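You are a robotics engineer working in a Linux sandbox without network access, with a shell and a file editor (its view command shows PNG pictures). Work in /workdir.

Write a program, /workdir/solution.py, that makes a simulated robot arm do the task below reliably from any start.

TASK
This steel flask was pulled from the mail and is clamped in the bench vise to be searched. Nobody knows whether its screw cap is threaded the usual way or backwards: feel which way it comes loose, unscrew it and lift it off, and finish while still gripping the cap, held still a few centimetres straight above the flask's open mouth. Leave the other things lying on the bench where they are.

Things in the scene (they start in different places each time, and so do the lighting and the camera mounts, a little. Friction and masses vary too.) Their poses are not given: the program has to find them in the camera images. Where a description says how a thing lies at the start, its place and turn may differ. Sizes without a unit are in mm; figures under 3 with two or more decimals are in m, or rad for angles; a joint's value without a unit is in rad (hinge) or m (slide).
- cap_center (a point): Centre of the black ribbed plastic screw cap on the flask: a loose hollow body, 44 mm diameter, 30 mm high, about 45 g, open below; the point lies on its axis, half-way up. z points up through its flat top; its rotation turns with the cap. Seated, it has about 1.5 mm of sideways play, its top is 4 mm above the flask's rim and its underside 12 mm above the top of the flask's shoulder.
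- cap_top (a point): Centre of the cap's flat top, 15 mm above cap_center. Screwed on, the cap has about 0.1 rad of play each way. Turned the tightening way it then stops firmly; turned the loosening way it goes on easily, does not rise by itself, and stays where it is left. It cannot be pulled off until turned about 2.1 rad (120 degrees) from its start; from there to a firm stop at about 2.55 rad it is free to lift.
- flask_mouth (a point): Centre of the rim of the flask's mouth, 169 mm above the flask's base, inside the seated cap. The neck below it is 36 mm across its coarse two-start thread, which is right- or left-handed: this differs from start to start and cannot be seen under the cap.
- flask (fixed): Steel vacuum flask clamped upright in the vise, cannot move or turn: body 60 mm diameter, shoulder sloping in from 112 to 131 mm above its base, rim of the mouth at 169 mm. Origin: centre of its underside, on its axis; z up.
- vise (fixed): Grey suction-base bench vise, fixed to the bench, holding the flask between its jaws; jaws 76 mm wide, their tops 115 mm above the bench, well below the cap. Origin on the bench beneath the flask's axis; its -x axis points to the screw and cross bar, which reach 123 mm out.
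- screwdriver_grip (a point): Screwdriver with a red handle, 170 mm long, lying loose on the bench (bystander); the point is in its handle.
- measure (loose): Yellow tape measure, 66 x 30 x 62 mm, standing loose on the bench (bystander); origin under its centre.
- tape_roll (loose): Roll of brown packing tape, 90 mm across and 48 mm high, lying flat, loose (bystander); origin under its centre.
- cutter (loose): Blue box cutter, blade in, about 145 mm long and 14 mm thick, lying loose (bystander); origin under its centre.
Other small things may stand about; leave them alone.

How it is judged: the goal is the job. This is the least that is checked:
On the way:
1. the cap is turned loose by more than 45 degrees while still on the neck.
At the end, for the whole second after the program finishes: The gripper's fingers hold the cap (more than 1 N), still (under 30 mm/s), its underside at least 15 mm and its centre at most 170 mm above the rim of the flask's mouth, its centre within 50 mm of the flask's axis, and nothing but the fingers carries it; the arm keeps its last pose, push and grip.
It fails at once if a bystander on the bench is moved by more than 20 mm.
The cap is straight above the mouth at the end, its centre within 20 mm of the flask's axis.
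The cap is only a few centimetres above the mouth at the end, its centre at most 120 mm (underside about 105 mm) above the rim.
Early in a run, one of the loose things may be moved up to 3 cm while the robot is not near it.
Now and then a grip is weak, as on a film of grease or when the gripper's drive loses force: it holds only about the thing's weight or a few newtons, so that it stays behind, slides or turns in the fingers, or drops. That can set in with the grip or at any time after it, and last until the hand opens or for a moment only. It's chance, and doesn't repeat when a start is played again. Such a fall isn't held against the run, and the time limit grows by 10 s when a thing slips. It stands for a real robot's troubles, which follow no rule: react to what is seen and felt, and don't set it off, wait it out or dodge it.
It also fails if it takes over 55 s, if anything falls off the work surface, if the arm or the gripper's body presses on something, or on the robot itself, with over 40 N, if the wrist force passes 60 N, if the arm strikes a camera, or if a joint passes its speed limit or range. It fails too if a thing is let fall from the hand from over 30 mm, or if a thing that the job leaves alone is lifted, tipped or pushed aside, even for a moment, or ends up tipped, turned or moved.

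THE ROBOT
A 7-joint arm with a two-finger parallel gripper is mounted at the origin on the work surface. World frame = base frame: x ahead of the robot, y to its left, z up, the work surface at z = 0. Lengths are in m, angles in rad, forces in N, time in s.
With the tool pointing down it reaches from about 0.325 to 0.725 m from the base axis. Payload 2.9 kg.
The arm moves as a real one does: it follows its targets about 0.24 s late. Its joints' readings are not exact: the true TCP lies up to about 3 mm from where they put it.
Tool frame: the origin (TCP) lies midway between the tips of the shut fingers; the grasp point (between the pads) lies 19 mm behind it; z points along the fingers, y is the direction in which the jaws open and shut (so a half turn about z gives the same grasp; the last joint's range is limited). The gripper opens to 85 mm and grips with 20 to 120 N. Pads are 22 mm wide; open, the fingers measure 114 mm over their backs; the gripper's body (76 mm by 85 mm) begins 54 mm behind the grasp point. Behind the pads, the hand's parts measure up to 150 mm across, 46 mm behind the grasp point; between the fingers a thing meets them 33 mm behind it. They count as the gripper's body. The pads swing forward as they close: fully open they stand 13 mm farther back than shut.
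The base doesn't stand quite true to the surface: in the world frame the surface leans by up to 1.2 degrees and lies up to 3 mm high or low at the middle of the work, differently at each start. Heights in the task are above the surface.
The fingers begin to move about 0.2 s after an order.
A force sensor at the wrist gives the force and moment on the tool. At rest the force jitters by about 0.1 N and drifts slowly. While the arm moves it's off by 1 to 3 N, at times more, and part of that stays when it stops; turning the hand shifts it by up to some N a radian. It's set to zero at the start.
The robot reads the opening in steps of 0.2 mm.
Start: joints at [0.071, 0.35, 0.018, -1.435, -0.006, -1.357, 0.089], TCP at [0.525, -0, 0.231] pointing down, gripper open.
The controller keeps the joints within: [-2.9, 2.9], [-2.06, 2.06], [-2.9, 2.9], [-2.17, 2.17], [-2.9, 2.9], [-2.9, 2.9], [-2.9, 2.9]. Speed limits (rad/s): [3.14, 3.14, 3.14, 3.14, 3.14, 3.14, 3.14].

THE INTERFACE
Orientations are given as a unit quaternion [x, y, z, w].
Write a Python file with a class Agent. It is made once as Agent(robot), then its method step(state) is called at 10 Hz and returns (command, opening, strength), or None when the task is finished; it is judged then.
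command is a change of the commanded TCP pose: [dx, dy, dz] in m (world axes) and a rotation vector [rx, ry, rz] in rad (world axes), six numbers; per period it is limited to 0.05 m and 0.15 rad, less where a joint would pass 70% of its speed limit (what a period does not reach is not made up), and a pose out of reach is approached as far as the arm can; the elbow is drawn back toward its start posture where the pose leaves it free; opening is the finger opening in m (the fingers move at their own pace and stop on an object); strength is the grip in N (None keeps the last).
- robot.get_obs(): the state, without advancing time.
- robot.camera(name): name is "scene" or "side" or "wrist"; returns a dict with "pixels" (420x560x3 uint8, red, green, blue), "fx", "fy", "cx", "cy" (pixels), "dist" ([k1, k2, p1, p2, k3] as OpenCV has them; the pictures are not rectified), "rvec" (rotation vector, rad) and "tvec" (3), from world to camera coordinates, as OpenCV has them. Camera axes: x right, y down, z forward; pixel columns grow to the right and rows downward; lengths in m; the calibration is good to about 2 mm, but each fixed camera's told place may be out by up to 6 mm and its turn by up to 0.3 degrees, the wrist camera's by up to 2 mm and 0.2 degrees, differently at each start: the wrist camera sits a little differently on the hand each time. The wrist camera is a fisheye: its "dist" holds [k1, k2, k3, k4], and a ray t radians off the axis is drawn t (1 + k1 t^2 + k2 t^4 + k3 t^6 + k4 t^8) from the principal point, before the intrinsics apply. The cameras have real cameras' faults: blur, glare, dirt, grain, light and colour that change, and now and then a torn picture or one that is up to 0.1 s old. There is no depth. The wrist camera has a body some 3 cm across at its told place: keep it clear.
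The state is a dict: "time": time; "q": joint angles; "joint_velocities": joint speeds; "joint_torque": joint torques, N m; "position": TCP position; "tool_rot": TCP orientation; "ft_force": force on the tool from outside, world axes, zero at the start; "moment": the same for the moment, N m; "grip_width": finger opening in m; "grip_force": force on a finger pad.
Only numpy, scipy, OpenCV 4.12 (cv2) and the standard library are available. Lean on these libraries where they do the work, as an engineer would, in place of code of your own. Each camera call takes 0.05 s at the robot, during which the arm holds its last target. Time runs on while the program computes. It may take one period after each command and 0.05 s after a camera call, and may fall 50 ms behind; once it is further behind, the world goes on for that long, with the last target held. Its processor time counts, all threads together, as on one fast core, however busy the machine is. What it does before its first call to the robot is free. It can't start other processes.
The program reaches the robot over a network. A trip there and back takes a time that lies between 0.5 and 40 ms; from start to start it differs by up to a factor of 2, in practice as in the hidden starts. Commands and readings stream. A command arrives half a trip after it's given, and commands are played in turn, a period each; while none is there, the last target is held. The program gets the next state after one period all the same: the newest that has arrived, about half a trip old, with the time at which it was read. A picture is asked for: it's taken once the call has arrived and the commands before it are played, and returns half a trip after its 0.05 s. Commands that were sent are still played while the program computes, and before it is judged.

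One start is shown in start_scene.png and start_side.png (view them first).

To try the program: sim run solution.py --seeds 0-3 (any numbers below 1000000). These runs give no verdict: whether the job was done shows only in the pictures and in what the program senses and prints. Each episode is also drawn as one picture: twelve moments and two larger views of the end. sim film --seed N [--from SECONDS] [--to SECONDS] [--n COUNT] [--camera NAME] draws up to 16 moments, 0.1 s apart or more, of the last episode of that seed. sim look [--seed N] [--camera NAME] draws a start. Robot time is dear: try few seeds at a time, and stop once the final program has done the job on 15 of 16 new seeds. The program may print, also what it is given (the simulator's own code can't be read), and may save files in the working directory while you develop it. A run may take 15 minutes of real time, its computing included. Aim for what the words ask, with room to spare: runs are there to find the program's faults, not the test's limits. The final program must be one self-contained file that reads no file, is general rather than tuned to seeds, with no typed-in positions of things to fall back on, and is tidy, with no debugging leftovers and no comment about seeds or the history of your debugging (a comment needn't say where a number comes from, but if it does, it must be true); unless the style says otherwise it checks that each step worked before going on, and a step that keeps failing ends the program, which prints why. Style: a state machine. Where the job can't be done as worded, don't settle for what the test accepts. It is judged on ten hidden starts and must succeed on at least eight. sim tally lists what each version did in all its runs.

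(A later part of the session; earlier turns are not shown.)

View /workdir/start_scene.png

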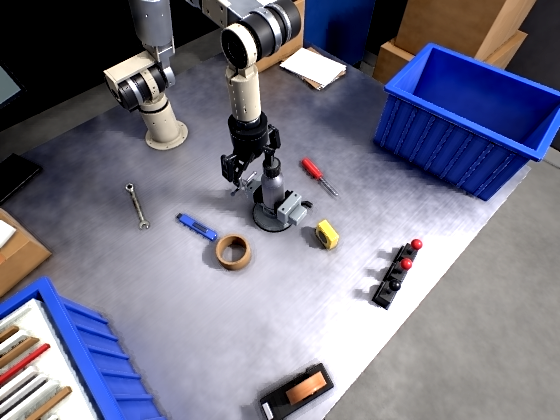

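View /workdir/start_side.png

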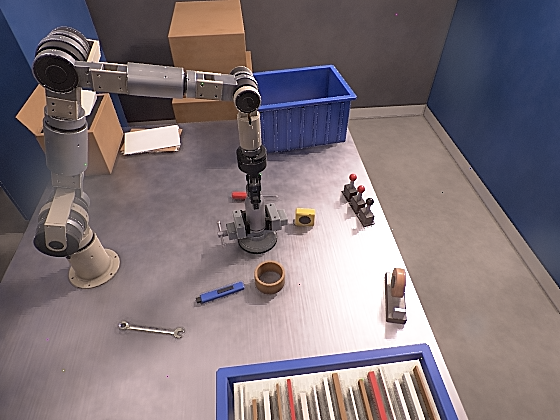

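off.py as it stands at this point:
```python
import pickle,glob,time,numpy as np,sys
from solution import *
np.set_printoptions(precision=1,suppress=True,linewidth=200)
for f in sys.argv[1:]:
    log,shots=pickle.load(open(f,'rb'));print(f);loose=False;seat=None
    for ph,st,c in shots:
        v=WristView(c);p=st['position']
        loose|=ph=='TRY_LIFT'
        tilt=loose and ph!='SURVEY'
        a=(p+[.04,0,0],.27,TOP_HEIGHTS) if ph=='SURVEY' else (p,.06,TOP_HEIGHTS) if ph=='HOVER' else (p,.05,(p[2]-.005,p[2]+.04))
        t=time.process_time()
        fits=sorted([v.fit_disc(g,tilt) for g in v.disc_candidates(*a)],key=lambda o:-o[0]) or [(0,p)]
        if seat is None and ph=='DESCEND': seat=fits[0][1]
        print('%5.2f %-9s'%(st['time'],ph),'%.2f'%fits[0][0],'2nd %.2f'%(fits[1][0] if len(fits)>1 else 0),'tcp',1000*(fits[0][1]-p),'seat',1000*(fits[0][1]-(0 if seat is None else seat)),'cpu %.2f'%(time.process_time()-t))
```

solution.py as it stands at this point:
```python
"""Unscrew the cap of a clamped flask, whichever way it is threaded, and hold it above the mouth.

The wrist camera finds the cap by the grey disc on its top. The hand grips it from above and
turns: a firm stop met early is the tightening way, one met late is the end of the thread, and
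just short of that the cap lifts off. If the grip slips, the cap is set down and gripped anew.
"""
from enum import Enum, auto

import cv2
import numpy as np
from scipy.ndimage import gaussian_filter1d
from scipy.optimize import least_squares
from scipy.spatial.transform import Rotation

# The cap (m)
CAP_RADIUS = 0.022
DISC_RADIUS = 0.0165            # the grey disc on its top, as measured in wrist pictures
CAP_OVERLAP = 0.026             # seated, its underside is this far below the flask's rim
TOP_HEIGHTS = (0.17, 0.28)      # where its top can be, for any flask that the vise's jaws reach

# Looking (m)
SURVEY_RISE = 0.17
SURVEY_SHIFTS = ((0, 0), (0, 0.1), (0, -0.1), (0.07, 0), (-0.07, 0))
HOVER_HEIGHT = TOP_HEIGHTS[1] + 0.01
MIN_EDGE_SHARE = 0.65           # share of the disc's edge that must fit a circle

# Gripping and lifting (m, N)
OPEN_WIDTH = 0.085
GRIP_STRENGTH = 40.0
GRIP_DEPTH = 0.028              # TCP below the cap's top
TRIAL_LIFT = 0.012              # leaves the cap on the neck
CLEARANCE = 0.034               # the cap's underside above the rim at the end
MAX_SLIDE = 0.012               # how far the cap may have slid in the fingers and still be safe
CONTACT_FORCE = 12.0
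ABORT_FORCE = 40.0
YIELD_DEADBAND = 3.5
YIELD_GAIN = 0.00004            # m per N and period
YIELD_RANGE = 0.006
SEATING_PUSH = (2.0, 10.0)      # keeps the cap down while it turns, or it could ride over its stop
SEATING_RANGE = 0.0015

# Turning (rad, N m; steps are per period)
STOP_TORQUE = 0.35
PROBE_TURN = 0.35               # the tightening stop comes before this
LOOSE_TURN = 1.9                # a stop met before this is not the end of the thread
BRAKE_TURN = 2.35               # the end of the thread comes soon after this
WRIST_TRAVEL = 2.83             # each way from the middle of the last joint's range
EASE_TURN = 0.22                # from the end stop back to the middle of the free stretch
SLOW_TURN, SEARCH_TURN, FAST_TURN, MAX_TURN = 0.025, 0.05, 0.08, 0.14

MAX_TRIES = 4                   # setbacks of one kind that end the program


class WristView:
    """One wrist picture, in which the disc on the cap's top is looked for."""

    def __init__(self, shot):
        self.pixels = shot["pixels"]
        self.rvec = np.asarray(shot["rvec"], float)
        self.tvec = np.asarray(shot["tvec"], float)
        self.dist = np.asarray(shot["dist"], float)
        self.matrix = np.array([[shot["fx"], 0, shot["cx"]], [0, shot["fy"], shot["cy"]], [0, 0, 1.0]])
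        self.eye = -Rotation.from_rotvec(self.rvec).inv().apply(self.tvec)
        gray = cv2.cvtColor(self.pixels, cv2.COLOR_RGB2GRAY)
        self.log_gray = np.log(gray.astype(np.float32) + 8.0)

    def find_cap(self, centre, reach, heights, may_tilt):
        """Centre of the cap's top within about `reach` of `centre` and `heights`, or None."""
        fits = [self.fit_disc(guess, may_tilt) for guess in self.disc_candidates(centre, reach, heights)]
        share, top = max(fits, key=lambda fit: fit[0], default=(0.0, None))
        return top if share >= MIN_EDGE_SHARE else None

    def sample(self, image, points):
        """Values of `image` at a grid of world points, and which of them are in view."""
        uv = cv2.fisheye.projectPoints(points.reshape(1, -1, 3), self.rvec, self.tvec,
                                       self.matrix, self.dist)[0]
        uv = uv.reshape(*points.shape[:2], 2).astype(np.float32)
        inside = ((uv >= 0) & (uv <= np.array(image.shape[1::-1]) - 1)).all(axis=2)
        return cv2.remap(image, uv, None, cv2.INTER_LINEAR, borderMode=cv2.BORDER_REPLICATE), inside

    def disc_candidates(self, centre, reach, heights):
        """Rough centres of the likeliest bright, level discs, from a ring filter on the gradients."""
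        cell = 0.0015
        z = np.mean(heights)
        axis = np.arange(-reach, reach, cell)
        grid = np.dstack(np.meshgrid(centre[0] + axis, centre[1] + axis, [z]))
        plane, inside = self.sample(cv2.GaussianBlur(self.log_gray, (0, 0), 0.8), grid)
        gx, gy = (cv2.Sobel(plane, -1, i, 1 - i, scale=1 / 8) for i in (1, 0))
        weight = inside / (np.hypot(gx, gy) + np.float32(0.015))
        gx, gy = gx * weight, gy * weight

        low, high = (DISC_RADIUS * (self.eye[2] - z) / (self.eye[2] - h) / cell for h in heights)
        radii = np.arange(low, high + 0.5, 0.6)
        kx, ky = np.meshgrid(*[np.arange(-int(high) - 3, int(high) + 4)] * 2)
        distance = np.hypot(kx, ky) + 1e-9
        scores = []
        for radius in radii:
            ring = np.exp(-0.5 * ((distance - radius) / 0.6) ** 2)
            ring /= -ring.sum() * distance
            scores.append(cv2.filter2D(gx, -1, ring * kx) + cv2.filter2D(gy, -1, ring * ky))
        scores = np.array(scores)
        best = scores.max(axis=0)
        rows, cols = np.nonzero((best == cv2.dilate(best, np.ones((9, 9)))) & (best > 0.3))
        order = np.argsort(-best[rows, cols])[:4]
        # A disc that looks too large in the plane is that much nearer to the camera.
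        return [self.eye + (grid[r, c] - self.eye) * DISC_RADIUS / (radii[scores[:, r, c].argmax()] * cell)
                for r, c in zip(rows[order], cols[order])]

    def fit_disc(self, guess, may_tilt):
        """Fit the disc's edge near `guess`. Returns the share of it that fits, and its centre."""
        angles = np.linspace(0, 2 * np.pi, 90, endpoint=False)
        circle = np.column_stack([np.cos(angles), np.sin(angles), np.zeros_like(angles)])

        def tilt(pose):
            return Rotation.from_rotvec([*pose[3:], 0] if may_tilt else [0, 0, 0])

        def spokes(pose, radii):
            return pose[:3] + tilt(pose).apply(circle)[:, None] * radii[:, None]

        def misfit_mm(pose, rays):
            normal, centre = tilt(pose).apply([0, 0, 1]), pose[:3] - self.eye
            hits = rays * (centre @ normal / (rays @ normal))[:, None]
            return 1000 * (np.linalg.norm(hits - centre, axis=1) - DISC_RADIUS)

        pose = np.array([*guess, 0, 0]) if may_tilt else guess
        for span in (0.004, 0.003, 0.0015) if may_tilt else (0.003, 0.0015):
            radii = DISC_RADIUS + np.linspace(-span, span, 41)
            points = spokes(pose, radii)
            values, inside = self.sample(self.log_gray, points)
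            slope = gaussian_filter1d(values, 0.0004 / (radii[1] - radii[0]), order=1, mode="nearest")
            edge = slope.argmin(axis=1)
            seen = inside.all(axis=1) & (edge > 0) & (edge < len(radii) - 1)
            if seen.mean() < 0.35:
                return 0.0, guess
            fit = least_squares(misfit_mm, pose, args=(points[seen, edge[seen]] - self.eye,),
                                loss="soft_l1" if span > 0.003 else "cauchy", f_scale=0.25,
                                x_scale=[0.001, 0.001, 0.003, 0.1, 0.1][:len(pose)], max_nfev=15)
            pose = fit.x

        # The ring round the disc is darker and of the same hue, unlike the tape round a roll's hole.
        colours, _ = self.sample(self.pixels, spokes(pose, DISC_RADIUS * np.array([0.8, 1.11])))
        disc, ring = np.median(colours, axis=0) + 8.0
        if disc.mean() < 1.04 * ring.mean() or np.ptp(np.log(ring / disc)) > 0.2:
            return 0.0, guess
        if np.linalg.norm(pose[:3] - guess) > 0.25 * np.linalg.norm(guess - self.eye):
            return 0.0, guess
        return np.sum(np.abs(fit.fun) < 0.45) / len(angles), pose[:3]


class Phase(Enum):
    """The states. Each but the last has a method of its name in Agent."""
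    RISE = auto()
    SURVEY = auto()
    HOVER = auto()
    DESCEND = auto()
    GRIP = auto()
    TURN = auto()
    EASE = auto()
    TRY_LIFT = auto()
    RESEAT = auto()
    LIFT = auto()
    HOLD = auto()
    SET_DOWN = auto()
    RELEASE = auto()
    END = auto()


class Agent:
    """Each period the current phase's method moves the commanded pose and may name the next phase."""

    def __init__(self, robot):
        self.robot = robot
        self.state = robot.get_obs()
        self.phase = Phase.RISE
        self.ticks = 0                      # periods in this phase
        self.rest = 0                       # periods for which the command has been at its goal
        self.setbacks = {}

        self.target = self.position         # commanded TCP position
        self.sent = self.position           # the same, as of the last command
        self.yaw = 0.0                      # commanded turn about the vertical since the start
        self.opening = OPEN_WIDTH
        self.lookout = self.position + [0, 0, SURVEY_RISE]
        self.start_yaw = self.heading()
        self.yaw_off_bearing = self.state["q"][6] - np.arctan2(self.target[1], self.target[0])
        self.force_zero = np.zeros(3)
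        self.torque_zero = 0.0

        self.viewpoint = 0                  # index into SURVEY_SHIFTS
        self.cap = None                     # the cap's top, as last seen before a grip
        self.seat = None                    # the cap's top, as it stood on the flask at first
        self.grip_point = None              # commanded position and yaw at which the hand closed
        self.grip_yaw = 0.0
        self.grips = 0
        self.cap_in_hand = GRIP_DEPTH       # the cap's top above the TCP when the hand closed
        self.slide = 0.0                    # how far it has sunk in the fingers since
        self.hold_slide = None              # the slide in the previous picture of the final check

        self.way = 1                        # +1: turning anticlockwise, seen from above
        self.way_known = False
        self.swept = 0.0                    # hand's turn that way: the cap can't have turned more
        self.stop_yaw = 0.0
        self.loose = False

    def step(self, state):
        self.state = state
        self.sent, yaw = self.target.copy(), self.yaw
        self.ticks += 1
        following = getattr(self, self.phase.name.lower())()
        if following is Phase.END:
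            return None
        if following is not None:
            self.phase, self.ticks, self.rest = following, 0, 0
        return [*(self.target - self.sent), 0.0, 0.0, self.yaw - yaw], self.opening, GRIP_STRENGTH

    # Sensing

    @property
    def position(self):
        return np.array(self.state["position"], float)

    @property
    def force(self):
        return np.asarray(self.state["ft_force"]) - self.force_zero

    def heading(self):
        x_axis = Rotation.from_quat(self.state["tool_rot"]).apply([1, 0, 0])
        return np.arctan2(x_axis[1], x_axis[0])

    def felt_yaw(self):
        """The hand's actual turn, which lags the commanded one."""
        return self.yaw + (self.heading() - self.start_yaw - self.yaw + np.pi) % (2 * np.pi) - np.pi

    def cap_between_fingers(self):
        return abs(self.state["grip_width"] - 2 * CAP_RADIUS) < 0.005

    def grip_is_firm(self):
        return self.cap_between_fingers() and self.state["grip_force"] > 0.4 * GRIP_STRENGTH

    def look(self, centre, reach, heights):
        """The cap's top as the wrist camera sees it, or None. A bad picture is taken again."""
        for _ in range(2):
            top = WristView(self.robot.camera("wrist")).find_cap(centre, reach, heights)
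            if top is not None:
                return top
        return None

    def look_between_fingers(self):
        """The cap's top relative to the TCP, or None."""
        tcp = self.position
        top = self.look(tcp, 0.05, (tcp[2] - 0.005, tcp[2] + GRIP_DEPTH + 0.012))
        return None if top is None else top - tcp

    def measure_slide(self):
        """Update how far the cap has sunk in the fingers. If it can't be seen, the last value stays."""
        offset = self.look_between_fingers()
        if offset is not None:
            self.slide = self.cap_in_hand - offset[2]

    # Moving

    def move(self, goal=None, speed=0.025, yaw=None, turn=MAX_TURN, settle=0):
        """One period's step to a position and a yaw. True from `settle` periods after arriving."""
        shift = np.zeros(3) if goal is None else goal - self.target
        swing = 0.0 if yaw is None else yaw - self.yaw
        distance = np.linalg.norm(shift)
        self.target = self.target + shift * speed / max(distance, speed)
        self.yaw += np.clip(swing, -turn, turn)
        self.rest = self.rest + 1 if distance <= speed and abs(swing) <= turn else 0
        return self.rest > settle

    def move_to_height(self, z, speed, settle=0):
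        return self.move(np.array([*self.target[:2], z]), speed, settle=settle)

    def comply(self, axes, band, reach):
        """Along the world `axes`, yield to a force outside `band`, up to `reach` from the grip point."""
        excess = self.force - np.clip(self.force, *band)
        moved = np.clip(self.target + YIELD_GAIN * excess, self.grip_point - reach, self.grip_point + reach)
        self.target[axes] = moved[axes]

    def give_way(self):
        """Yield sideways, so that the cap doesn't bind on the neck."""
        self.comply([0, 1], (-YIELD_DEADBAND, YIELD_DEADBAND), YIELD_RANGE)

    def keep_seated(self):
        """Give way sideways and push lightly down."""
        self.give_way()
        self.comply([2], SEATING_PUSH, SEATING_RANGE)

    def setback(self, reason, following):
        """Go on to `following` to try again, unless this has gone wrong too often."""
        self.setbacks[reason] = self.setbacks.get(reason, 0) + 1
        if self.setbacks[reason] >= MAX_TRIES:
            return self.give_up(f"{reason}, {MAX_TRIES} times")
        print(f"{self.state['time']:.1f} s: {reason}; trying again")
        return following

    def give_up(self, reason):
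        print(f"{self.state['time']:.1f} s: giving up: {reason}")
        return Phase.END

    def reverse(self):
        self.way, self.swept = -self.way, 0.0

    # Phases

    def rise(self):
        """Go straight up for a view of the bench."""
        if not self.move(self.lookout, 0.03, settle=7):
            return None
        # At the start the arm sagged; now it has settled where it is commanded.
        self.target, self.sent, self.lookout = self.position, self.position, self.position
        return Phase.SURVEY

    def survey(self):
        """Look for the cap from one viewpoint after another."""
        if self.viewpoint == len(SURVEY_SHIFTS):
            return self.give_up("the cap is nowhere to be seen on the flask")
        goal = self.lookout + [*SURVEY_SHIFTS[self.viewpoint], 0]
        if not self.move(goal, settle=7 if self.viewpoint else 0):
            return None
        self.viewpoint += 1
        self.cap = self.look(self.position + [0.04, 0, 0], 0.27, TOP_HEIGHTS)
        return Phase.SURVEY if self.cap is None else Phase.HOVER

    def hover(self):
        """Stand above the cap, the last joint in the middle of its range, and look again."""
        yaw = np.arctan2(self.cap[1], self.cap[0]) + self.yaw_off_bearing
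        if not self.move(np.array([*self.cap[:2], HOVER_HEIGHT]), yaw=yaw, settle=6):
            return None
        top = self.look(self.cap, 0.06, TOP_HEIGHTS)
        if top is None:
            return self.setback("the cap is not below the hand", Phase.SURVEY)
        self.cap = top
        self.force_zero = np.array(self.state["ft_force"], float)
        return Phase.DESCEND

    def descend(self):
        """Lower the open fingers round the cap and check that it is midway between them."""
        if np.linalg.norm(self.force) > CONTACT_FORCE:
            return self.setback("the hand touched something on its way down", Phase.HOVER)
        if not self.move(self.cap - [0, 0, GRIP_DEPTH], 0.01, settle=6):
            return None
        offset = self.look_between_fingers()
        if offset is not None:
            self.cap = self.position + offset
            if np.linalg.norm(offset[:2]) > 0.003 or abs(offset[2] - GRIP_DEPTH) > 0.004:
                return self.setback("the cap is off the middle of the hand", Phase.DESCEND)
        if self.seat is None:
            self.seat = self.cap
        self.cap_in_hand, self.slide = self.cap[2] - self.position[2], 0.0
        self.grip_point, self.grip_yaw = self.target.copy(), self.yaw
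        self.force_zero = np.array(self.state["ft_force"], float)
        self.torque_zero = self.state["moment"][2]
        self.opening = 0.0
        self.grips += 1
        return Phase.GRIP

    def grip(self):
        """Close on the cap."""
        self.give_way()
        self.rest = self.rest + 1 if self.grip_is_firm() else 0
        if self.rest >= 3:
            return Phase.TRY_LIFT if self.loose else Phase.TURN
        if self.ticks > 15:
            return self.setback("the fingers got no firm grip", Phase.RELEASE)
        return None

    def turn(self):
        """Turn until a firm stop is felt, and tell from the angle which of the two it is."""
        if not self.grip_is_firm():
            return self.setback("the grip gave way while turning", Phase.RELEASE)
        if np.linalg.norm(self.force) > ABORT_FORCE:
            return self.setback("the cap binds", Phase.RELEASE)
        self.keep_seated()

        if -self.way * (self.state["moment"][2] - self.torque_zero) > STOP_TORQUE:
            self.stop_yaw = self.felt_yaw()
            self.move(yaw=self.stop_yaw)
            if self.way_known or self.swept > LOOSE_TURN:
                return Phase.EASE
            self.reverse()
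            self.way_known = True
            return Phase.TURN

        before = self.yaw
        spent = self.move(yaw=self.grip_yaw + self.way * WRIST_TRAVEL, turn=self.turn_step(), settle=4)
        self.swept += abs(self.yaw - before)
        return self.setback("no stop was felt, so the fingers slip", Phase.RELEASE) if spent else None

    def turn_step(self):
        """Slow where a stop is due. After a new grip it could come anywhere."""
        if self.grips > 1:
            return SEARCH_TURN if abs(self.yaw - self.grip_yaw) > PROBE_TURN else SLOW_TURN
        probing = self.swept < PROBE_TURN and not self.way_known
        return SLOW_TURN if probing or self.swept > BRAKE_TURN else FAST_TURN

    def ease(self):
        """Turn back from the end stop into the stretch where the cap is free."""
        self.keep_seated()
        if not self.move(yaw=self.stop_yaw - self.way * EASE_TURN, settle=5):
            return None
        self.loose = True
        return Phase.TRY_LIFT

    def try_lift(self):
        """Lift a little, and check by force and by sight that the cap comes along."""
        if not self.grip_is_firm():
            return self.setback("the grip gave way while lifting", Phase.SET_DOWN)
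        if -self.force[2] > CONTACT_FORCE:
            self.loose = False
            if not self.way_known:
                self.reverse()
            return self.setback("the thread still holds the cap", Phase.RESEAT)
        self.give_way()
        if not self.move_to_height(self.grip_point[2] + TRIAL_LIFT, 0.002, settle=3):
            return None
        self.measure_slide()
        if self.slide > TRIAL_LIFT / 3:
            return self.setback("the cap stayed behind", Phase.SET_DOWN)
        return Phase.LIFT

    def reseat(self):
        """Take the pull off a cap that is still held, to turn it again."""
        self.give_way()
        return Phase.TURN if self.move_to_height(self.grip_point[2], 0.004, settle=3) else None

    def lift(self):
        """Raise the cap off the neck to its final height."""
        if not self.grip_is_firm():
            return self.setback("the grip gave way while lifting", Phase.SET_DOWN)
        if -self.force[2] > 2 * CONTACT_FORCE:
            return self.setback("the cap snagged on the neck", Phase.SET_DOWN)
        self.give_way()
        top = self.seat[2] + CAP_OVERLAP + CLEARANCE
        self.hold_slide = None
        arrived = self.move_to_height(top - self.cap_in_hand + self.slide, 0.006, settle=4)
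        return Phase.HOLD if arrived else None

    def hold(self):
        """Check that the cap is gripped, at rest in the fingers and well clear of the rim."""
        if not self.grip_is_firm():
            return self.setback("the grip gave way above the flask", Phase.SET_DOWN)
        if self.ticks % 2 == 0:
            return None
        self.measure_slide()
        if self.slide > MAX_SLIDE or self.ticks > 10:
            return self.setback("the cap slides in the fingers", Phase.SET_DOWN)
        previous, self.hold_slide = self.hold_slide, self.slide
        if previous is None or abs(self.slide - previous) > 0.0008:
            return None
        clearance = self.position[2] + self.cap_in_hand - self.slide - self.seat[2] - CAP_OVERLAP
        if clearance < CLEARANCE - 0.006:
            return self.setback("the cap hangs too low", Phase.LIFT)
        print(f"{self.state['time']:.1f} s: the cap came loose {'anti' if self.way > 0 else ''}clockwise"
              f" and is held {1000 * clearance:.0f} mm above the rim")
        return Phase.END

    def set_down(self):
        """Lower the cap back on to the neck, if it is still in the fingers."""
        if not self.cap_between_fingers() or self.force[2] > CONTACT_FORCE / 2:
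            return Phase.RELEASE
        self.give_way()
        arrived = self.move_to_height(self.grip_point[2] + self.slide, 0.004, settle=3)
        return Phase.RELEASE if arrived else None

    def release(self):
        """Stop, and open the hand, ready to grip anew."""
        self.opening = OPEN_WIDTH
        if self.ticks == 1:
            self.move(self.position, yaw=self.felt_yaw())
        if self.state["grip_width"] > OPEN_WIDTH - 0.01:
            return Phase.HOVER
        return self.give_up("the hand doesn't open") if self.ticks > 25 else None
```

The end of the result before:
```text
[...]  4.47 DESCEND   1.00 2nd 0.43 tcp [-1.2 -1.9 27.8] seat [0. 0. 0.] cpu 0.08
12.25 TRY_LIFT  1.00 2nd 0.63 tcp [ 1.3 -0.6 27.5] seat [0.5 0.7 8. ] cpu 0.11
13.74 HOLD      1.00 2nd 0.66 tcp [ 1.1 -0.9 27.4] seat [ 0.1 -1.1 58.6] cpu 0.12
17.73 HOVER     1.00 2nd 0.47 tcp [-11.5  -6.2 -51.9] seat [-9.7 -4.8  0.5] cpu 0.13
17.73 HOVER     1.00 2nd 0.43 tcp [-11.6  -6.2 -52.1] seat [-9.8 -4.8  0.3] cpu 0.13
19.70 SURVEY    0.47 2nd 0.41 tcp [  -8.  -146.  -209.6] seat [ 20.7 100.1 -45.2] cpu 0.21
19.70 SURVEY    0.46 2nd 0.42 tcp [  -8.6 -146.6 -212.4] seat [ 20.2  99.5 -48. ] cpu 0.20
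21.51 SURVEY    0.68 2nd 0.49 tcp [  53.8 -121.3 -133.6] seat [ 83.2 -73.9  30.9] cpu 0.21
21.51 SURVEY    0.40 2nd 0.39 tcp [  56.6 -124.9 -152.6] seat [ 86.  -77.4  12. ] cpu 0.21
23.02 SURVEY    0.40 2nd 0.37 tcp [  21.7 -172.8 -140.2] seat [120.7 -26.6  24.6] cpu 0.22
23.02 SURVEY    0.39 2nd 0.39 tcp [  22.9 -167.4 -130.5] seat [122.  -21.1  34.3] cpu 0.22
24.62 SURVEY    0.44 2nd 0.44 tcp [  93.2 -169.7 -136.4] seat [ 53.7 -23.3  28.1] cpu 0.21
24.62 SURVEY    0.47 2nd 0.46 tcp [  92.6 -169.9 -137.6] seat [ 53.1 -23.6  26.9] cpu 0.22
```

```bash
cd /workdir; cat > dbg.py <<'E'
import pickle,numpy as np,cv2
from solution import *
np.set_printoptions(precision=3,suppress=True,linewidth=200)
T=[]
for f,k,P in [('r1468815',5,[.5716,.079,.238]),('r1470969',11,[.6081,-.0695,.2677]),('r1471213',13,[.5659,-.0609,.2675]),('r1468815',9,[.6094,-.1,.2708]),('r1468815',2,[.5716,.0699,.2364])]:
    log,shots=pickle.load(open(f'data/{f}.pkl','rb'));ph,st,c=shots[k];v=WristView(c);P=np.array(P)
    a=np.arange(-.035,.035,.0002);g=np.dstack(np.meshgrid(P[0]+a,P[1]+a,[P[2]]))
    T.append(cv2.convertScaleAbs(v.sample(v.pixels,g)[0][...,::-1],alpha=2))
    an=np.linspace(0,6.28,90);rr=DISC_RADIUS*np.array([.5,.8,1.11,1.2,1.3,1.45])
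    col=v.sample(v.pixels,P+np.column_stack([np.cos(an),np.sin(an),0*an])[:,None]*rr[:,None])[0]
    m=np.median(col,0)+8.;print(ph,m.mean(1),np.ptp(np.log(m/m[1]),axis=1))
    if k==5:
        for g in v.disc_candidates(st['position'],.06,TOP_HEIGHTS): print(g,v.fit_disc(g,True))
        print(v.fit_disc(P,True))
cv2.imwrite('m.png',np.hstack(T))
E
python3 dbg.py
```

View /workdir/m.png

```text
HOVER [67.5   63.333 61.333 64.667 66.833 72.833] [0.024 0.    0.024 0.025 0.027 0.094]
[0.552 0.083 0.187] (np.float64(0.6222222222222222), array([0.549, 0.084, 0.178]))
[0.594 0.063 0.202] (np.float64(0.45555555555555555), array([0.602, 0.066, 0.234]))
[0.6   0.076 0.187] (np.float64(0.5444444444444444), array([0.605, 0.077, 0.214]))
[0.538 0.12  0.17 ] (np.float64(0.36666666666666664), array([0.542, 0.117, 0.18 ]))
(np.float64(0.4222222222222222), array([0.581, 0.08 , 0.261]))
SURVEY [114.833 101.     86.833  79.333 111.833 128.667] [0.005 0.    0.047 0.153 0.331 0.282]
SURVEY [79.    61.    53.333 66.    73.333 75.333] [0.018 0.    0.109 0.28  0.399 0.378]
SURVEY [92.333 80.333 68.833 65.667 76.167 89.833] [0.018 0.    0.051 0.261 0.338 0.276]
DESCEND [ 90.333  91.     76.     75.667  86.    171.667] [0.011 0.    0.024 0.031 0.021 0.04 ]
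```

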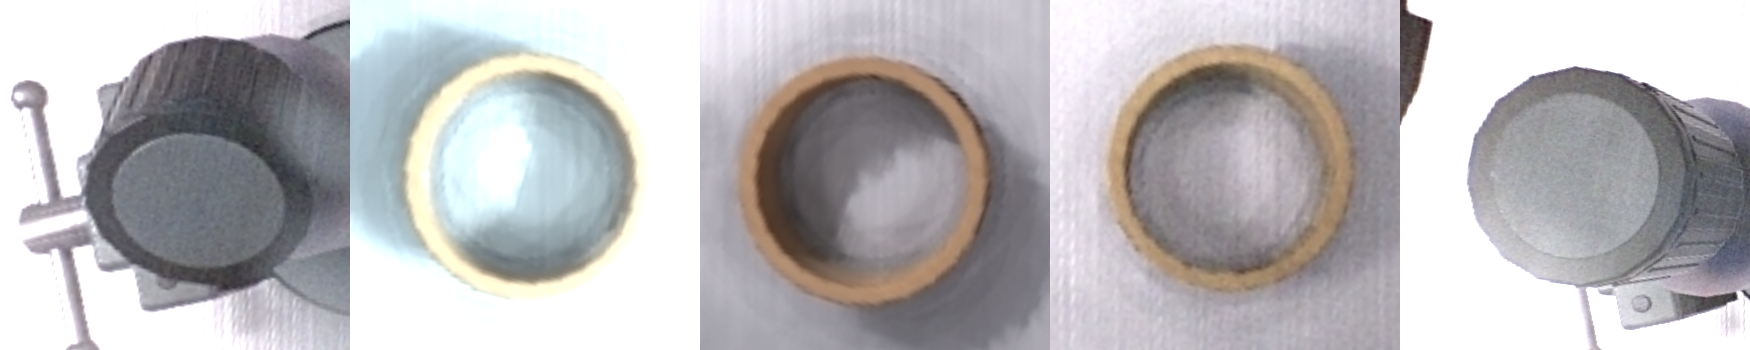

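```bash
cd /workdir; python3 - <<'E'
s=open('solution.py').read()
def rep(a,b):
    global s
    assert s.count(a)==1,a
    s=s.replace(a,b)
rep('''        fits = [self.fit_disc(guess, may_tilt) for guess in self.disc_candidates(centre, reach, heights)]
        share, top = max(fits, key=lambda fit: fit[0], default=(0.0, None))
''','''        fits = [self.fit_disc(guess, may_tilt)
                for guess in self.disc_candidates(centre, reach, heights, may_tilt)]
        fits = [(share, top) for share, top in fits if heights[0] - 0.01 < top[2] < heights[1] + 0.01]
        share, top = max(fits, key=lambda fit: fit[0], default=(0.0, None))
''')
rep("def disc_candidates(self, centre, reach, heights):","def disc_candidates(self, centre, reach, heights, may_tilt):")
rep("likeliest bright, level discs","likeliest bright discs")
rep("        scores = []\n","        width = 1.3 if may_tilt else 0.6\n        scores = []\n")
rep("(distance - radius) / 0.6","(distance - radius) / width")
rep("(best > 0.3)","(best > 0.15)")
rep('''np.array([0.8, 1.11])))
        disc, ring = np.median(colours, axis=0) + 8.0
        if disc.mean() < 1.04 * ring.mean() or np.ptp(np.log(ring / disc)) > 0.2:
            return 0.0, guess
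        if np.linalg.norm(pose[:3] - guess) > 0.25 * np.linalg.norm(guess - self.eye):
            return 0.0, guess
''','''np.array([0.8, 1.12, 1.27])))
        disc, ring, rim = np.median(colours, axis=0) + 8.0
        if disc.mean() < 1.04 * ring.mean() or np.ptp(np.log([ring, rim] / disc), axis=1).max() > 0.18:
            return 0.0, guess
''')
rep("find_cap(centre, reach, heights)","find_cap(centre, reach, heights, self.loose)")
rep("MAX_TRIES = 4 ","MAX_TRIES = 6 ")
a=s.index("    def survey(self)");b=s.index("    def turn(self)")
s=s[:a]+'''    def survey(self):
        """Look for the cap from one viewpoint after another."""
        if self.viewpoint == len(SURVEY_SHIFTS):
            return self.give_up("the cap is nowhere to be seen")
        goal = self.lookout + [*SURVEY_SHIFTS[self.viewpoint], 0]
        if not self.move(goal, settle=7 if self.viewpoint else 0):
            return None
        self.viewpoint += 1
        self.cap = self.look(self.position + [0.04, 0, 0], 0.27, TOP_HEIGHTS)
        return Phase.SURVEY if self.cap is None else Phase.HOVER

    def hover(self):
        """Stand above the cap, the last joint in the middle of its range, and look again."""
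        self.grip_yaw = np.arctan2(self.cap[1], self.cap[0]) + self.yaw_off_bearing
        if not self.move(np.array([*self.cap[:2], HOVER_HEIGHT]), yaw=self.grip_yaw, settle=6):
            return None
        self.force_zero = np.array(self.state["ft_force"], float)
        if self.seat is not None:
            self.aim_new_grip()
            return Phase.DESCEND
        top = self.look(self.cap, 0.06, TOP_HEIGHTS)
        if top is None:
            return self.setback("the cap is not below the hand", Phase.SURVEY)
        self.cap = top
        return Phase.DESCEND

    def aim_new_grip(self):
        """Grip on the flask's axis. A dropped cap sits cocked: closing along its lean squares it up."""
        top = self.look(self.seat, 0.045, (self.seat[2] - 0.005, self.seat[2] + CAP_OVERLAP + 0.005))
        self.cap = self.seat.copy()
        if top is None or not self.loose:
            return
        self.cap[2] = max(top[2], self.seat[2])
        lean = top[:2] - self.seat[:2]
        if np.linalg.norm(lean) > 0.004:
            jaws = self.start_yaw + self.grip_yaw + np.pi / 2
            self.grip_yaw += (np.arctan2(lean[1], lean[0]) - jaws + np.pi / 2) % np.pi - np.pi / 2

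    def descend(self):
        """Lower the open fingers round the cap. The first time, check that it is midway between them."""
        if np.linalg.norm(self.force) > CONTACT_FORCE:
            return self.setback("the hand touched something on its way down", Phase.HOVER)
        if not self.move(self.cap - [0, 0, GRIP_DEPTH], 0.01, yaw=self.grip_yaw, settle=6):
            return None
        if self.seat is None:
            offset = self.look_between_fingers()
            if offset is not None:
                self.cap = self.position + offset
                if np.linalg.norm(offset[:2]) > 0.003 or abs(offset[2] - GRIP_DEPTH) > 0.004:
                    return self.setback("the cap is off the middle of the hand", Phase.DESCEND)
            self.seat = self.cap
        self.grip_point = self.target.copy()
        self.force_zero = np.array(self.state["ft_force"], float)
        self.torque_zero = self.state["moment"][2]
        self.opening = 0.0
        self.grips += 1
        return Phase.GRIP

    def grip(self):
        """Close on the cap, and note where it sits in the fingers."""
        self.give_way()
        self.rest = self.rest + 1 if self.grip_is_firm() else 0
        if self.rest >= 3:
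            offset = self.look_between_fingers()
            self.cap_in_hand = self.cap[2] - self.position[2] if offset is None else offset[2]
            self.slide = 0.0
            return Phase.TRY_LIFT if self.loose else Phase.TURN
        if self.ticks <= 12:
            return None
        if self.state["grip_width"] < NECK_WIDTH + 0.002:
            return self.give_up("the cap is no longer on the flask")
        return self.setback("the fingers got no firm grip", Phase.RELEASE)

'''+s[b:]
rep("TOP_HEIGHTS = (0.17","NECK_WIDTH = 0.036\nTOP_HEIGHTS = (0.17")
rep("# The cap (m)","# The cap and the flask (m)")
rep("# where its top can be","# where the cap's top can be")
open('solution.py','w').write(s)
E
sed -i 's/v.disc_candidates(\*a)/v.disc_candidates(*a,tilt)/; s/^        t=time.process_time()/        if ph=="HOVER" and seat is not None: a=(seat,.045,(seat[2]-.005,seat[2]+.031))\n        t=time.process_time()/' off.py
OMP_NUM_THREADS=1 python3 off.py data/{r1468815,r1470969,r1471213,r1469522}.pkl
```

```text
data/r1468815.pkl
 1.28 SURVEY    1.00 2nd 0.41 tcp [  48.7   70.6 -162.2] seat [573.5  70.8 238.2] cpu 0.29
 2.66 HOVER     1.00 2nd 0.43 tcp [ -1.    0.9 -56.4] seat [572.6  70.5 237.4] cpu 0.10
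 4.24 DESCEND   0.91 2nd 0.38 tcp [-1.3 -0.1 24.9] seat [0. 0. 0.] cpu 0.09
12.12 TRY_LIFT  1.00 2nd 0.52 tcp [ 0.1  0.4 26.4] seat [ 0.5  0.5 10.4] cpu 0.12
13.51 HOLD      1.00 2nd 0.44 tcp [ 0.   0.4 27.1] seat [ 0.4  0.5 60.2] cpu 0.08
17.49 HOVER     0.39 2nd 0.00 tcp [ 17.6 -32.4 -45. ] seat [ 18.9 -31.2   8.9] cpu 0.08
17.49 HOVER     0.42 2nd 0.00 tcp [ -5.2 -24.5 -32.7] seat [ -3.9 -23.3  21.2] cpu 0.08
18.86 SURVEY    0.44 2nd 0.40 tcp [ 114.8    4.5 -177.3] seat [ 68.3  35.2 -13.9] cpu 0.17
18.86 SURVEY    0.48 2nd 0.44 tcp [ 101.6 -147.2 -220.3] seat [  55.  -116.5  -56.9] cpu 0.17
20.64 SURVEY    0.51 2nd 0.46 tcp [  52.1  121.5 -206. ] seat [  6.  -43.8 -40.7] cpu 0.17
20.64 SURVEY    0.50 2nd 0.49 tcp [-204.4  -90.8 -185.5] seat [-250.5 -256.1  -20.2] cpu 0.17
22.13 SURVEY    0.50 2nd 0.38 tcp [-276.7 -146.4 -248.6] seat [-253.8 -216.5  -83.7] cpu 0.18
22.13 SURVEY    0.50 2nd 0.42 tcp [-268.5 -142.6 -240.1] seat [-245.6 -212.6  -75.1] cpu 0.17
23.73 SURVEY    0.48 2nd 0.43 tcp [-234.6  -46.7 -192.8] seat [-350.1 -117.1  -28. ] cpu 0.17
23.73 SURVEY    0.46 2nd 0.37 tcp [ 139.4  -76.3 -217.5] seat [  23.9 -146.7  -52.7] cpu 0.17
data/r1470969.pkl
 1.29 SURVEY    1.00 2nd 0.37 tcp [  42.8  110.5 -164.4] seat [567.9 111.1 236.4] cpu 0.20
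 2.73 HOVER     1.00 2nd 0.46 tcp [ -0.7   0.7 -57.1] seat [566.9 110.8 235.5] cpu 0.08
 4.31 DESCEND   1.00 2nd 0.42 tcp [ 0.1  0.8 27.1] seat [0. 0. 0.] cpu 0.07
 6.88 HOVER     1.00 2nd 0.40 tcp [  0.1   0.6 -53.1] seat [-0.2  0.1 -0.6] cpu 0.08
 8.47 DESCEND   1.00 2nd 0.38 tcp [ 0.1  0.8 27. ] seat [-0.2 -0.   0. ] cpu 0.06
18.34 TRY_LIFT  1.00 2nd 0.47 tcp [ 0.8 -0.4 27.6] seat [-0.8 -1.   8.3] cpu 0.10
19.82 HOLD      1.00 2nd 0.43 tcp [ 0.6 -0.4 27.3] seat [-0.1 -1.3 60. ] cpu 0.13
23.80 HOVER     1.00 2nd 0.00 tcp [ -4.5  -4.7 -55.9] seat [-2.9 -8.8  1.7] cpu 0.09
23.80 HOVER     1.00 2nd 0.48 tcp [ -4.5  -4.7 -56. ] seat [-3.  -8.8  1.6] cpu 0.10
25.15 SURVEY    0.48 2nd 0.38 tcp [  81.9 -116.3 -232.2] seat [  40.3 -124.8  -68.6] cpu 0.19
25.15 SURVEY    0.53 2nd 0.43 tcp [  82.7 -121.1 -249.5] seat [  41.1 -129.6  -85.9] cpu 0.20
26.93 SURVEY    0.53 2nd 0.49 tcp [  54.9  154.5 -204.8] seat [ 14.1 -51.1 -39.1] cpu 0.20
28.27 HOVER     0.59 2nd 0.43 tcp [-59.8 197.3 -85.9] seat [-19.6  15.4 -28.9] cpu 0.11
28.27 HOVER     0.58 2nd 0.39 tcp [-52.3 187.2 -73.4] seat [-12.    5.2 -16.5] cpu 0.10
29.73 SURVEY    0.48 2nd 0.42 tcp [  34.9  -46.4 -216.7] seat [  63.2 -157.4  -52.3] cpu 0.21
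29.73 SURVEY    0.47 2nd 0.44 tcp [ -10.9   85.7 -249. ] seat [ 17.3 -25.2 -84.6] cpu 0.21
31.24 SURVEY    0.73 2nd 0.46 tcp [ 107.9   98.9 -153.9] seat [ -2.9 -11.7  11.1] cpu 0.19
32.78 HOVER     1.00 2nd 0.52 tcp [  1.3   3.9 -54.4] seat [-2.9 -8.8  1.5] cpu 0.09
32.78 HOVER     1.00 2nd 0.00 tcp [  1.3   3.9 -54.4] seat [-2.9 -8.8  1.5] cpu 0.09
data/r1471213.pkl
 1.28 SURVEY    1.00 2nd 0.50 tcp [ -17.6  129.7 -164.3] seat [507.2 130.  236.1] cpu 0.21
 2.75 HOVER     1.00 2nd 0.43 tcp [ -2.9   1.1 -58.8] seat [505.2 130.4 233.9] cpu 0.08
 4.33 DESCEND   1.00 2nd 0.42 tcp [-0.5  0.2 26.1] seat [0. 0. 0.] cpu 0.08
 6.92 HOVER     1.00 2nd 0.00 tcp [ -0.4   0.  -55.5] seat [-0.3  0.5 -0.4] cpu 0.07
 8.51 DESCEND   1.00 2nd 0.41 tcp [-0.5  0.2 26. ] seat [-0.6  0.3 -0. ] cpu 0.07
11.09 HOVER     1.00 2nd 0.39 tcp [ -0.2  -0.1 -55.3] seat [-0.8  0.5 -0.4] cpu 0.06
12.68 DESCEND   1.00 2nd 0.38 tcp [-0.6  0.2 26. ] seat [-1.1  0.4 -0. ] cpu 0.06
21.67 TRY_LIFT  1.00 2nd 0.49 tcp [-0.3 -0.9 26.2] seat [-1.1 -0.6  8.8] cpu 0.09
23.15 HOLD      1.00 2nd 0.49 tcp [-0.3 -1.  26.1] seat [-1.  -0.7 60.3] cpu 0.10
27.13 HOVER     1.00 2nd 0.00 tcp [  8.7  -8.4 -53. ] seat [ 8.  -6.4  3.6] cpu 0.08
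27.13 HOVER     1.00 2nd 0.46 tcp [  8.7  -8.4 -53.1] seat [ 8.  -6.4  3.5] cpu 0.09
28.50 SURVEY    0.50 2nd 0.38 tcp [ -11.4   24.3 -164.2] seat [ 7.9 -5.8  2.3] cpu 0.20
28.50 SURVEY    0.58 2nd 0.46 tcp [ -11.1   24.2 -163. ] seat [ 8.2 -5.8  3.5] cpu 0.19
30.29 SURVEY    0.47 2nd 0.40 tcp [  -3.3  200.9 -134.5] seat [ 17.7 -24.1  32.5] cpu 0.18
30.29 SURVEY    0.51 2nd 0.47 tcp [  35.4   38.9 -200.5] seat [  56.4 -186.1  -33.5] cpu 0.19
31.77 SURVEY    0.46 2nd 0.46 tcp [  -3.6  -17.3 -183.9] seat [  86.  -146.5  -16.8] cpu 0.19
31.77 SURVEY    0.50 2nd 0.41 tcp [  -3.7  -16.9 -183.7] seat [  85.8 -146.2  -16.6] cpu 0.19
33.24 SURVEY    0.56 2nd 0.47 tcp [  58.2  123.5 -158.4] seat [ 9.4 -7.3  8.5] cpu 0.20
33.24 SURVEY    0.53 2nd 0.49 tcp [  58.1  123.8 -159.6] seat [ 9.3 -6.9  7.3] cpu 0.19
34.76 HOVER     1.00 2nd 0.50 tcp [-16.5 142.4 -56. ] seat [ 9.4 -6.   3.4] cpu 0.10
34.76 HOVER     1.00 2nd 0.50 tcp [-16.5 142.3 -55.8] seat [ 9.5 -6.1  3.6] cpu 0.09
data/r1469522.pkl
 1.28 SURVEY    1.00 2nd 0.46 tcp [ -29.  -145.8 -165.4] seat [ 495.8 -145.8  235.9] cpu 0.20
 2.88 HOVER     1.00 2nd 0.49 tcp [ -2.1  -5.7 -55.1] seat [ 495.9 -146.2  236.4] cpu 0.12
 4.47 DESCEND   1.00 2nd 0.43 tcp [-1.2 -1.9 27.8] seat [0. 0. 0.] cpu 0.11
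12.25 TRY_LIFT  1.00 2nd 0.56 tcp [ 1.3 -0.6 27.6] seat [0.5 0.7 8. ] cpu 0.16
13.74 HOLD      1.00 2nd 0.40 tcp [ 1.1 -0.8 27.5] seat [ 0.  -1.1 58.7] cpu 0.11
17.73 HOVER     0.70 2nd 0.42 tcp [ -5.9  -6.4 -44.6] seat [-4.1 -5.   7.8] cpu 0.13
17.73 HOVER     0.64 2nd 0.38 tcp [ -5.4  -6.1 -43. ] seat [-3.5 -4.7  9.4] cpu 0.15
19.70 SURVEY    0.47 2nd 0.41 tcp [  -8.  -146.  -209.6] seat [ 20.7 100.1 -45.2] cpu 0.24
19.70 SURVEY    0.46 2nd 0.42 tcp [  -8.6 -146.6 -212.4] seat [ 20.2  99.5 -48. ] cpu 0.23
21.51 SURVEY    0.38 2nd 0.36 tcp [ -63.2  -56.9 -229.8] seat [-33.7  -9.5 -65.2] cpu 0.20
21.51 SURVEY    0.40 2nd 0.39 tcp [  56.6 -124.9 -152.6] seat [ 86.  -77.4  12. ] cpu 0.21
23.02 SURVEY    0.40 2nd 0.37 tcp [  21.7 -172.8 -140.2] seat [120.7 -26.6  24.6] cpu 0.21
23.02 SURVEY    0.39 2nd 0.39 tcp [  22.9 -167.4 -130.5] seat [122.  -21.1  34.3] cpu 0.20
24.62 SURVEY    0.44 2nd 0.44 tcp [  93.2 -169.7 -136.4] seat [ 53.7 -23.3  28.1] cpu 0.21
24.62 SURVEY    0.47 2nd 0.46 tcp [  92.6 -169.9 -137.6] seat [ 53.1 -23.6  26.9] cpu 0.21
```

```bash
cd /workdir; sed -i 's/(0.004, 0.003, 0.0015) if may_tilt/(0.008, 0.005, 0.003, 0.0015) if may_tilt/; s/np.linspace(-span, span, 41)/np.linspace(-span, span, 61)/' solution.py
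OMP_NUM_THREADS=1 python3 off.py data/{r1468815,r1470969,r1471213,r1469522}.pkl | grep -v SURVEY;  python3 dbg.py | head -6
```

```text
data/r1468815.pkl
 2.66 HOVER     1.00 2nd 0.43 tcp [ -1.    0.9 -56.4] seat [572.6  70.5 237.4] cpu 0.10
 4.24 DESCEND   0.90 2nd 0.47 tcp [-1.3 -0.1 24.9] seat [0. 0. 0.] cpu 0.07
12.12 TRY_LIFT  1.00 2nd 0.48 tcp [ 0.1  0.4 26.4] seat [ 0.5  0.4 10.4] cpu 0.14
13.51 HOLD      1.00 2nd 0.47 tcp [-0.   0.4 27.2] seat [ 0.4  0.5 60.3] cpu 0.12
17.49 HOVER     0.44 2nd 0.42 tcp [ 14.6 -10.9  10.1] seat [15.8 -9.7 64. ] cpu 0.15
17.49 HOVER     0.46 2nd 0.42 tcp [  2.7 -19.4 -12.7] seat [  4.  -18.1  41.2] cpu 0.13
data/r1470969.pkl
 2.73 HOVER     1.00 2nd 0.44 tcp [ -0.7   0.7 -57.1] seat [566.8 110.8 235.5] cpu 0.11
 4.31 DESCEND   1.00 2nd 0.40 tcp [ 0.1  0.8 27.1] seat [0. 0. 0.] cpu 0.07
 6.88 HOVER     1.00 2nd 0.38 tcp [  0.1   0.6 -53. ] seat [-0.2  0.1 -0.6] cpu 0.06
 8.47 DESCEND   1.00 2nd 0.40 tcp [ 0.1  0.8 27. ] seat [-0.2 -0.  -0. ] cpu 0.06
18.34 TRY_LIFT  1.00 2nd 0.50 tcp [ 0.8 -0.4 27.5] seat [-0.8 -1.   8.2] cpu 0.15
19.82 HOLD      1.00 2nd 0.51 tcp [ 0.6 -0.4 27.2] seat [-0.1 -1.3 60. ] cpu 0.14
23.80 HOVER     1.00 2nd 0.46 tcp [ -4.5  -4.7 -55.8] seat [-2.9 -8.8  1.8] cpu 0.11
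23.80 HOVER     1.00 2nd 0.50 tcp [ -4.6  -4.7 -56. ] seat [-3.  -8.8  1.6] cpu 0.14
28.27 HOVER     1.00 2nd 0.40 tcp [-42.3 173.3 -54.8] seat [-2.1 -8.6  2.1] cpu 0.14
28.27 HOVER     1.00 2nd 0.52 tcp [-42.4 173.5 -55. ] seat [-2.2 -8.4  1.9] cpu 0.14
32.78 HOVER     1.00 2nd 0.52 tcp [  1.3   3.9 -54.4] seat [-2.9 -8.8  1.5] cpu 0.14
32.78 HOVER     1.00 2nd 0.51 tcp [  1.3   3.9 -54.4] seat [-2.9 -8.8  1.4] cpu 0.13
data/r1471213.pkl
 2.75 HOVER     1.00 2nd 0.47 tcp [ -2.9   1.1 -58.8] seat [505.2 130.4 233.9] cpu 0.08
 4.33 DESCEND   1.00 2nd 0.41 tcp [-0.5  0.2 26.1] seat [0. 0. 0.] cpu 0.07
 6.92 HOVER     1.00 2nd 0.00 tcp [ -0.4   0.  -55.5] seat [-0.4  0.5 -0.5] cpu 0.06
 8.51 DESCEND   1.00 2nd 0.47 tcp [-0.5  0.2 26. ] seat [-0.6  0.3 -0. ] cpu 0.07
11.09 HOVER     1.00 2nd 0.40 tcp [ -0.2  -0.1 -55.3] seat [-0.9  0.5 -0.4] cpu 0.06
12.68 DESCEND   1.00 2nd 0.44 tcp [-0.6  0.2 26. ] seat [-1.1  0.4 -0. ] cpu 0.07
21.67 TRY_LIFT  1.00 2nd 0.44 tcp [-0.3 -0.9 26.2] seat [-1.1 -0.6  8.7] cpu 0.14
23.15 HOLD      1.00 2nd 0.47 tcp [-0.4 -0.9 26.1] seat [-1.  -0.7 60.3] cpu 0.12
27.13 HOVER     1.00 2nd 0.46 tcp [  8.7  -8.4 -53.1] seat [ 8.  -6.4  3.5] cpu 0.13
27.13 HOVER     1.00 2nd 0.40 tcp [  8.7  -8.4 -53.1] seat [ 8.  -6.4  3.5] cpu 0.13
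34.76 HOVER     1.00 2nd 0.50 tcp [-16.5 142.4 -56. ] seat [ 9.4 -6.   3.4] cpu 0.15
34.76 HOVER     1.00 2nd 0.51 tcp [-16.4 142.2 -55.7] seat [ 9.5 -6.2  3.7] cpu 0.15
data/r1469522.pkl
 2.88 HOVER     1.00 2nd 0.49 tcp [ -2.1  -5.7 -55. ] seat [ 496.  -146.2  236.5] cpu 0.09
 4.47 DESCEND   1.00 2nd 0.47 tcp [-1.2 -1.9 27.8] seat [0. 0. 0.] cpu 0.08
12.25 TRY_LIFT  1.00 2nd 0.63 tcp [ 1.3 -0.6 27.5] seat [0.6 0.6 8. ] cpu 0.15
13.74 HOLD      1.00 2nd 0.66 tcp [ 1.1 -0.9 27.4] seat [ 0.1 -1.2 58.7] cpu 0.14
17.73 HOVER     1.00 2nd 0.42 tcp [-11.5  -6.2 -51.9] seat [-9.7 -4.9  0.5] cpu 0.14
17.73 HOVER     1.00 2nd 0.44 tcp [-11.6  -6.3 -52.1] seat [-9.7 -4.9  0.4] cpu 0.14
HOVER [67.5   63.333 61.333 64.667 66.833 72.833] [0.024 0.    0.024 0.025 0.027 0.094]
Traceback (most recent call last):
  File "/workdir/dbg.py", line 13, in <module>
    for g in v.disc_candidates(st['position'],.06,TOP_HEIGHTS): print(g,v.fit_disc(g,True))
             ~~~~~~~~~~~~~~~~~^^^^^^^^^^^^^^^^^^^^^^^^^^^^^^^^
TypeError: WristView.disc_candidates() missing 1 required positional argument: 'may_tilt'
```

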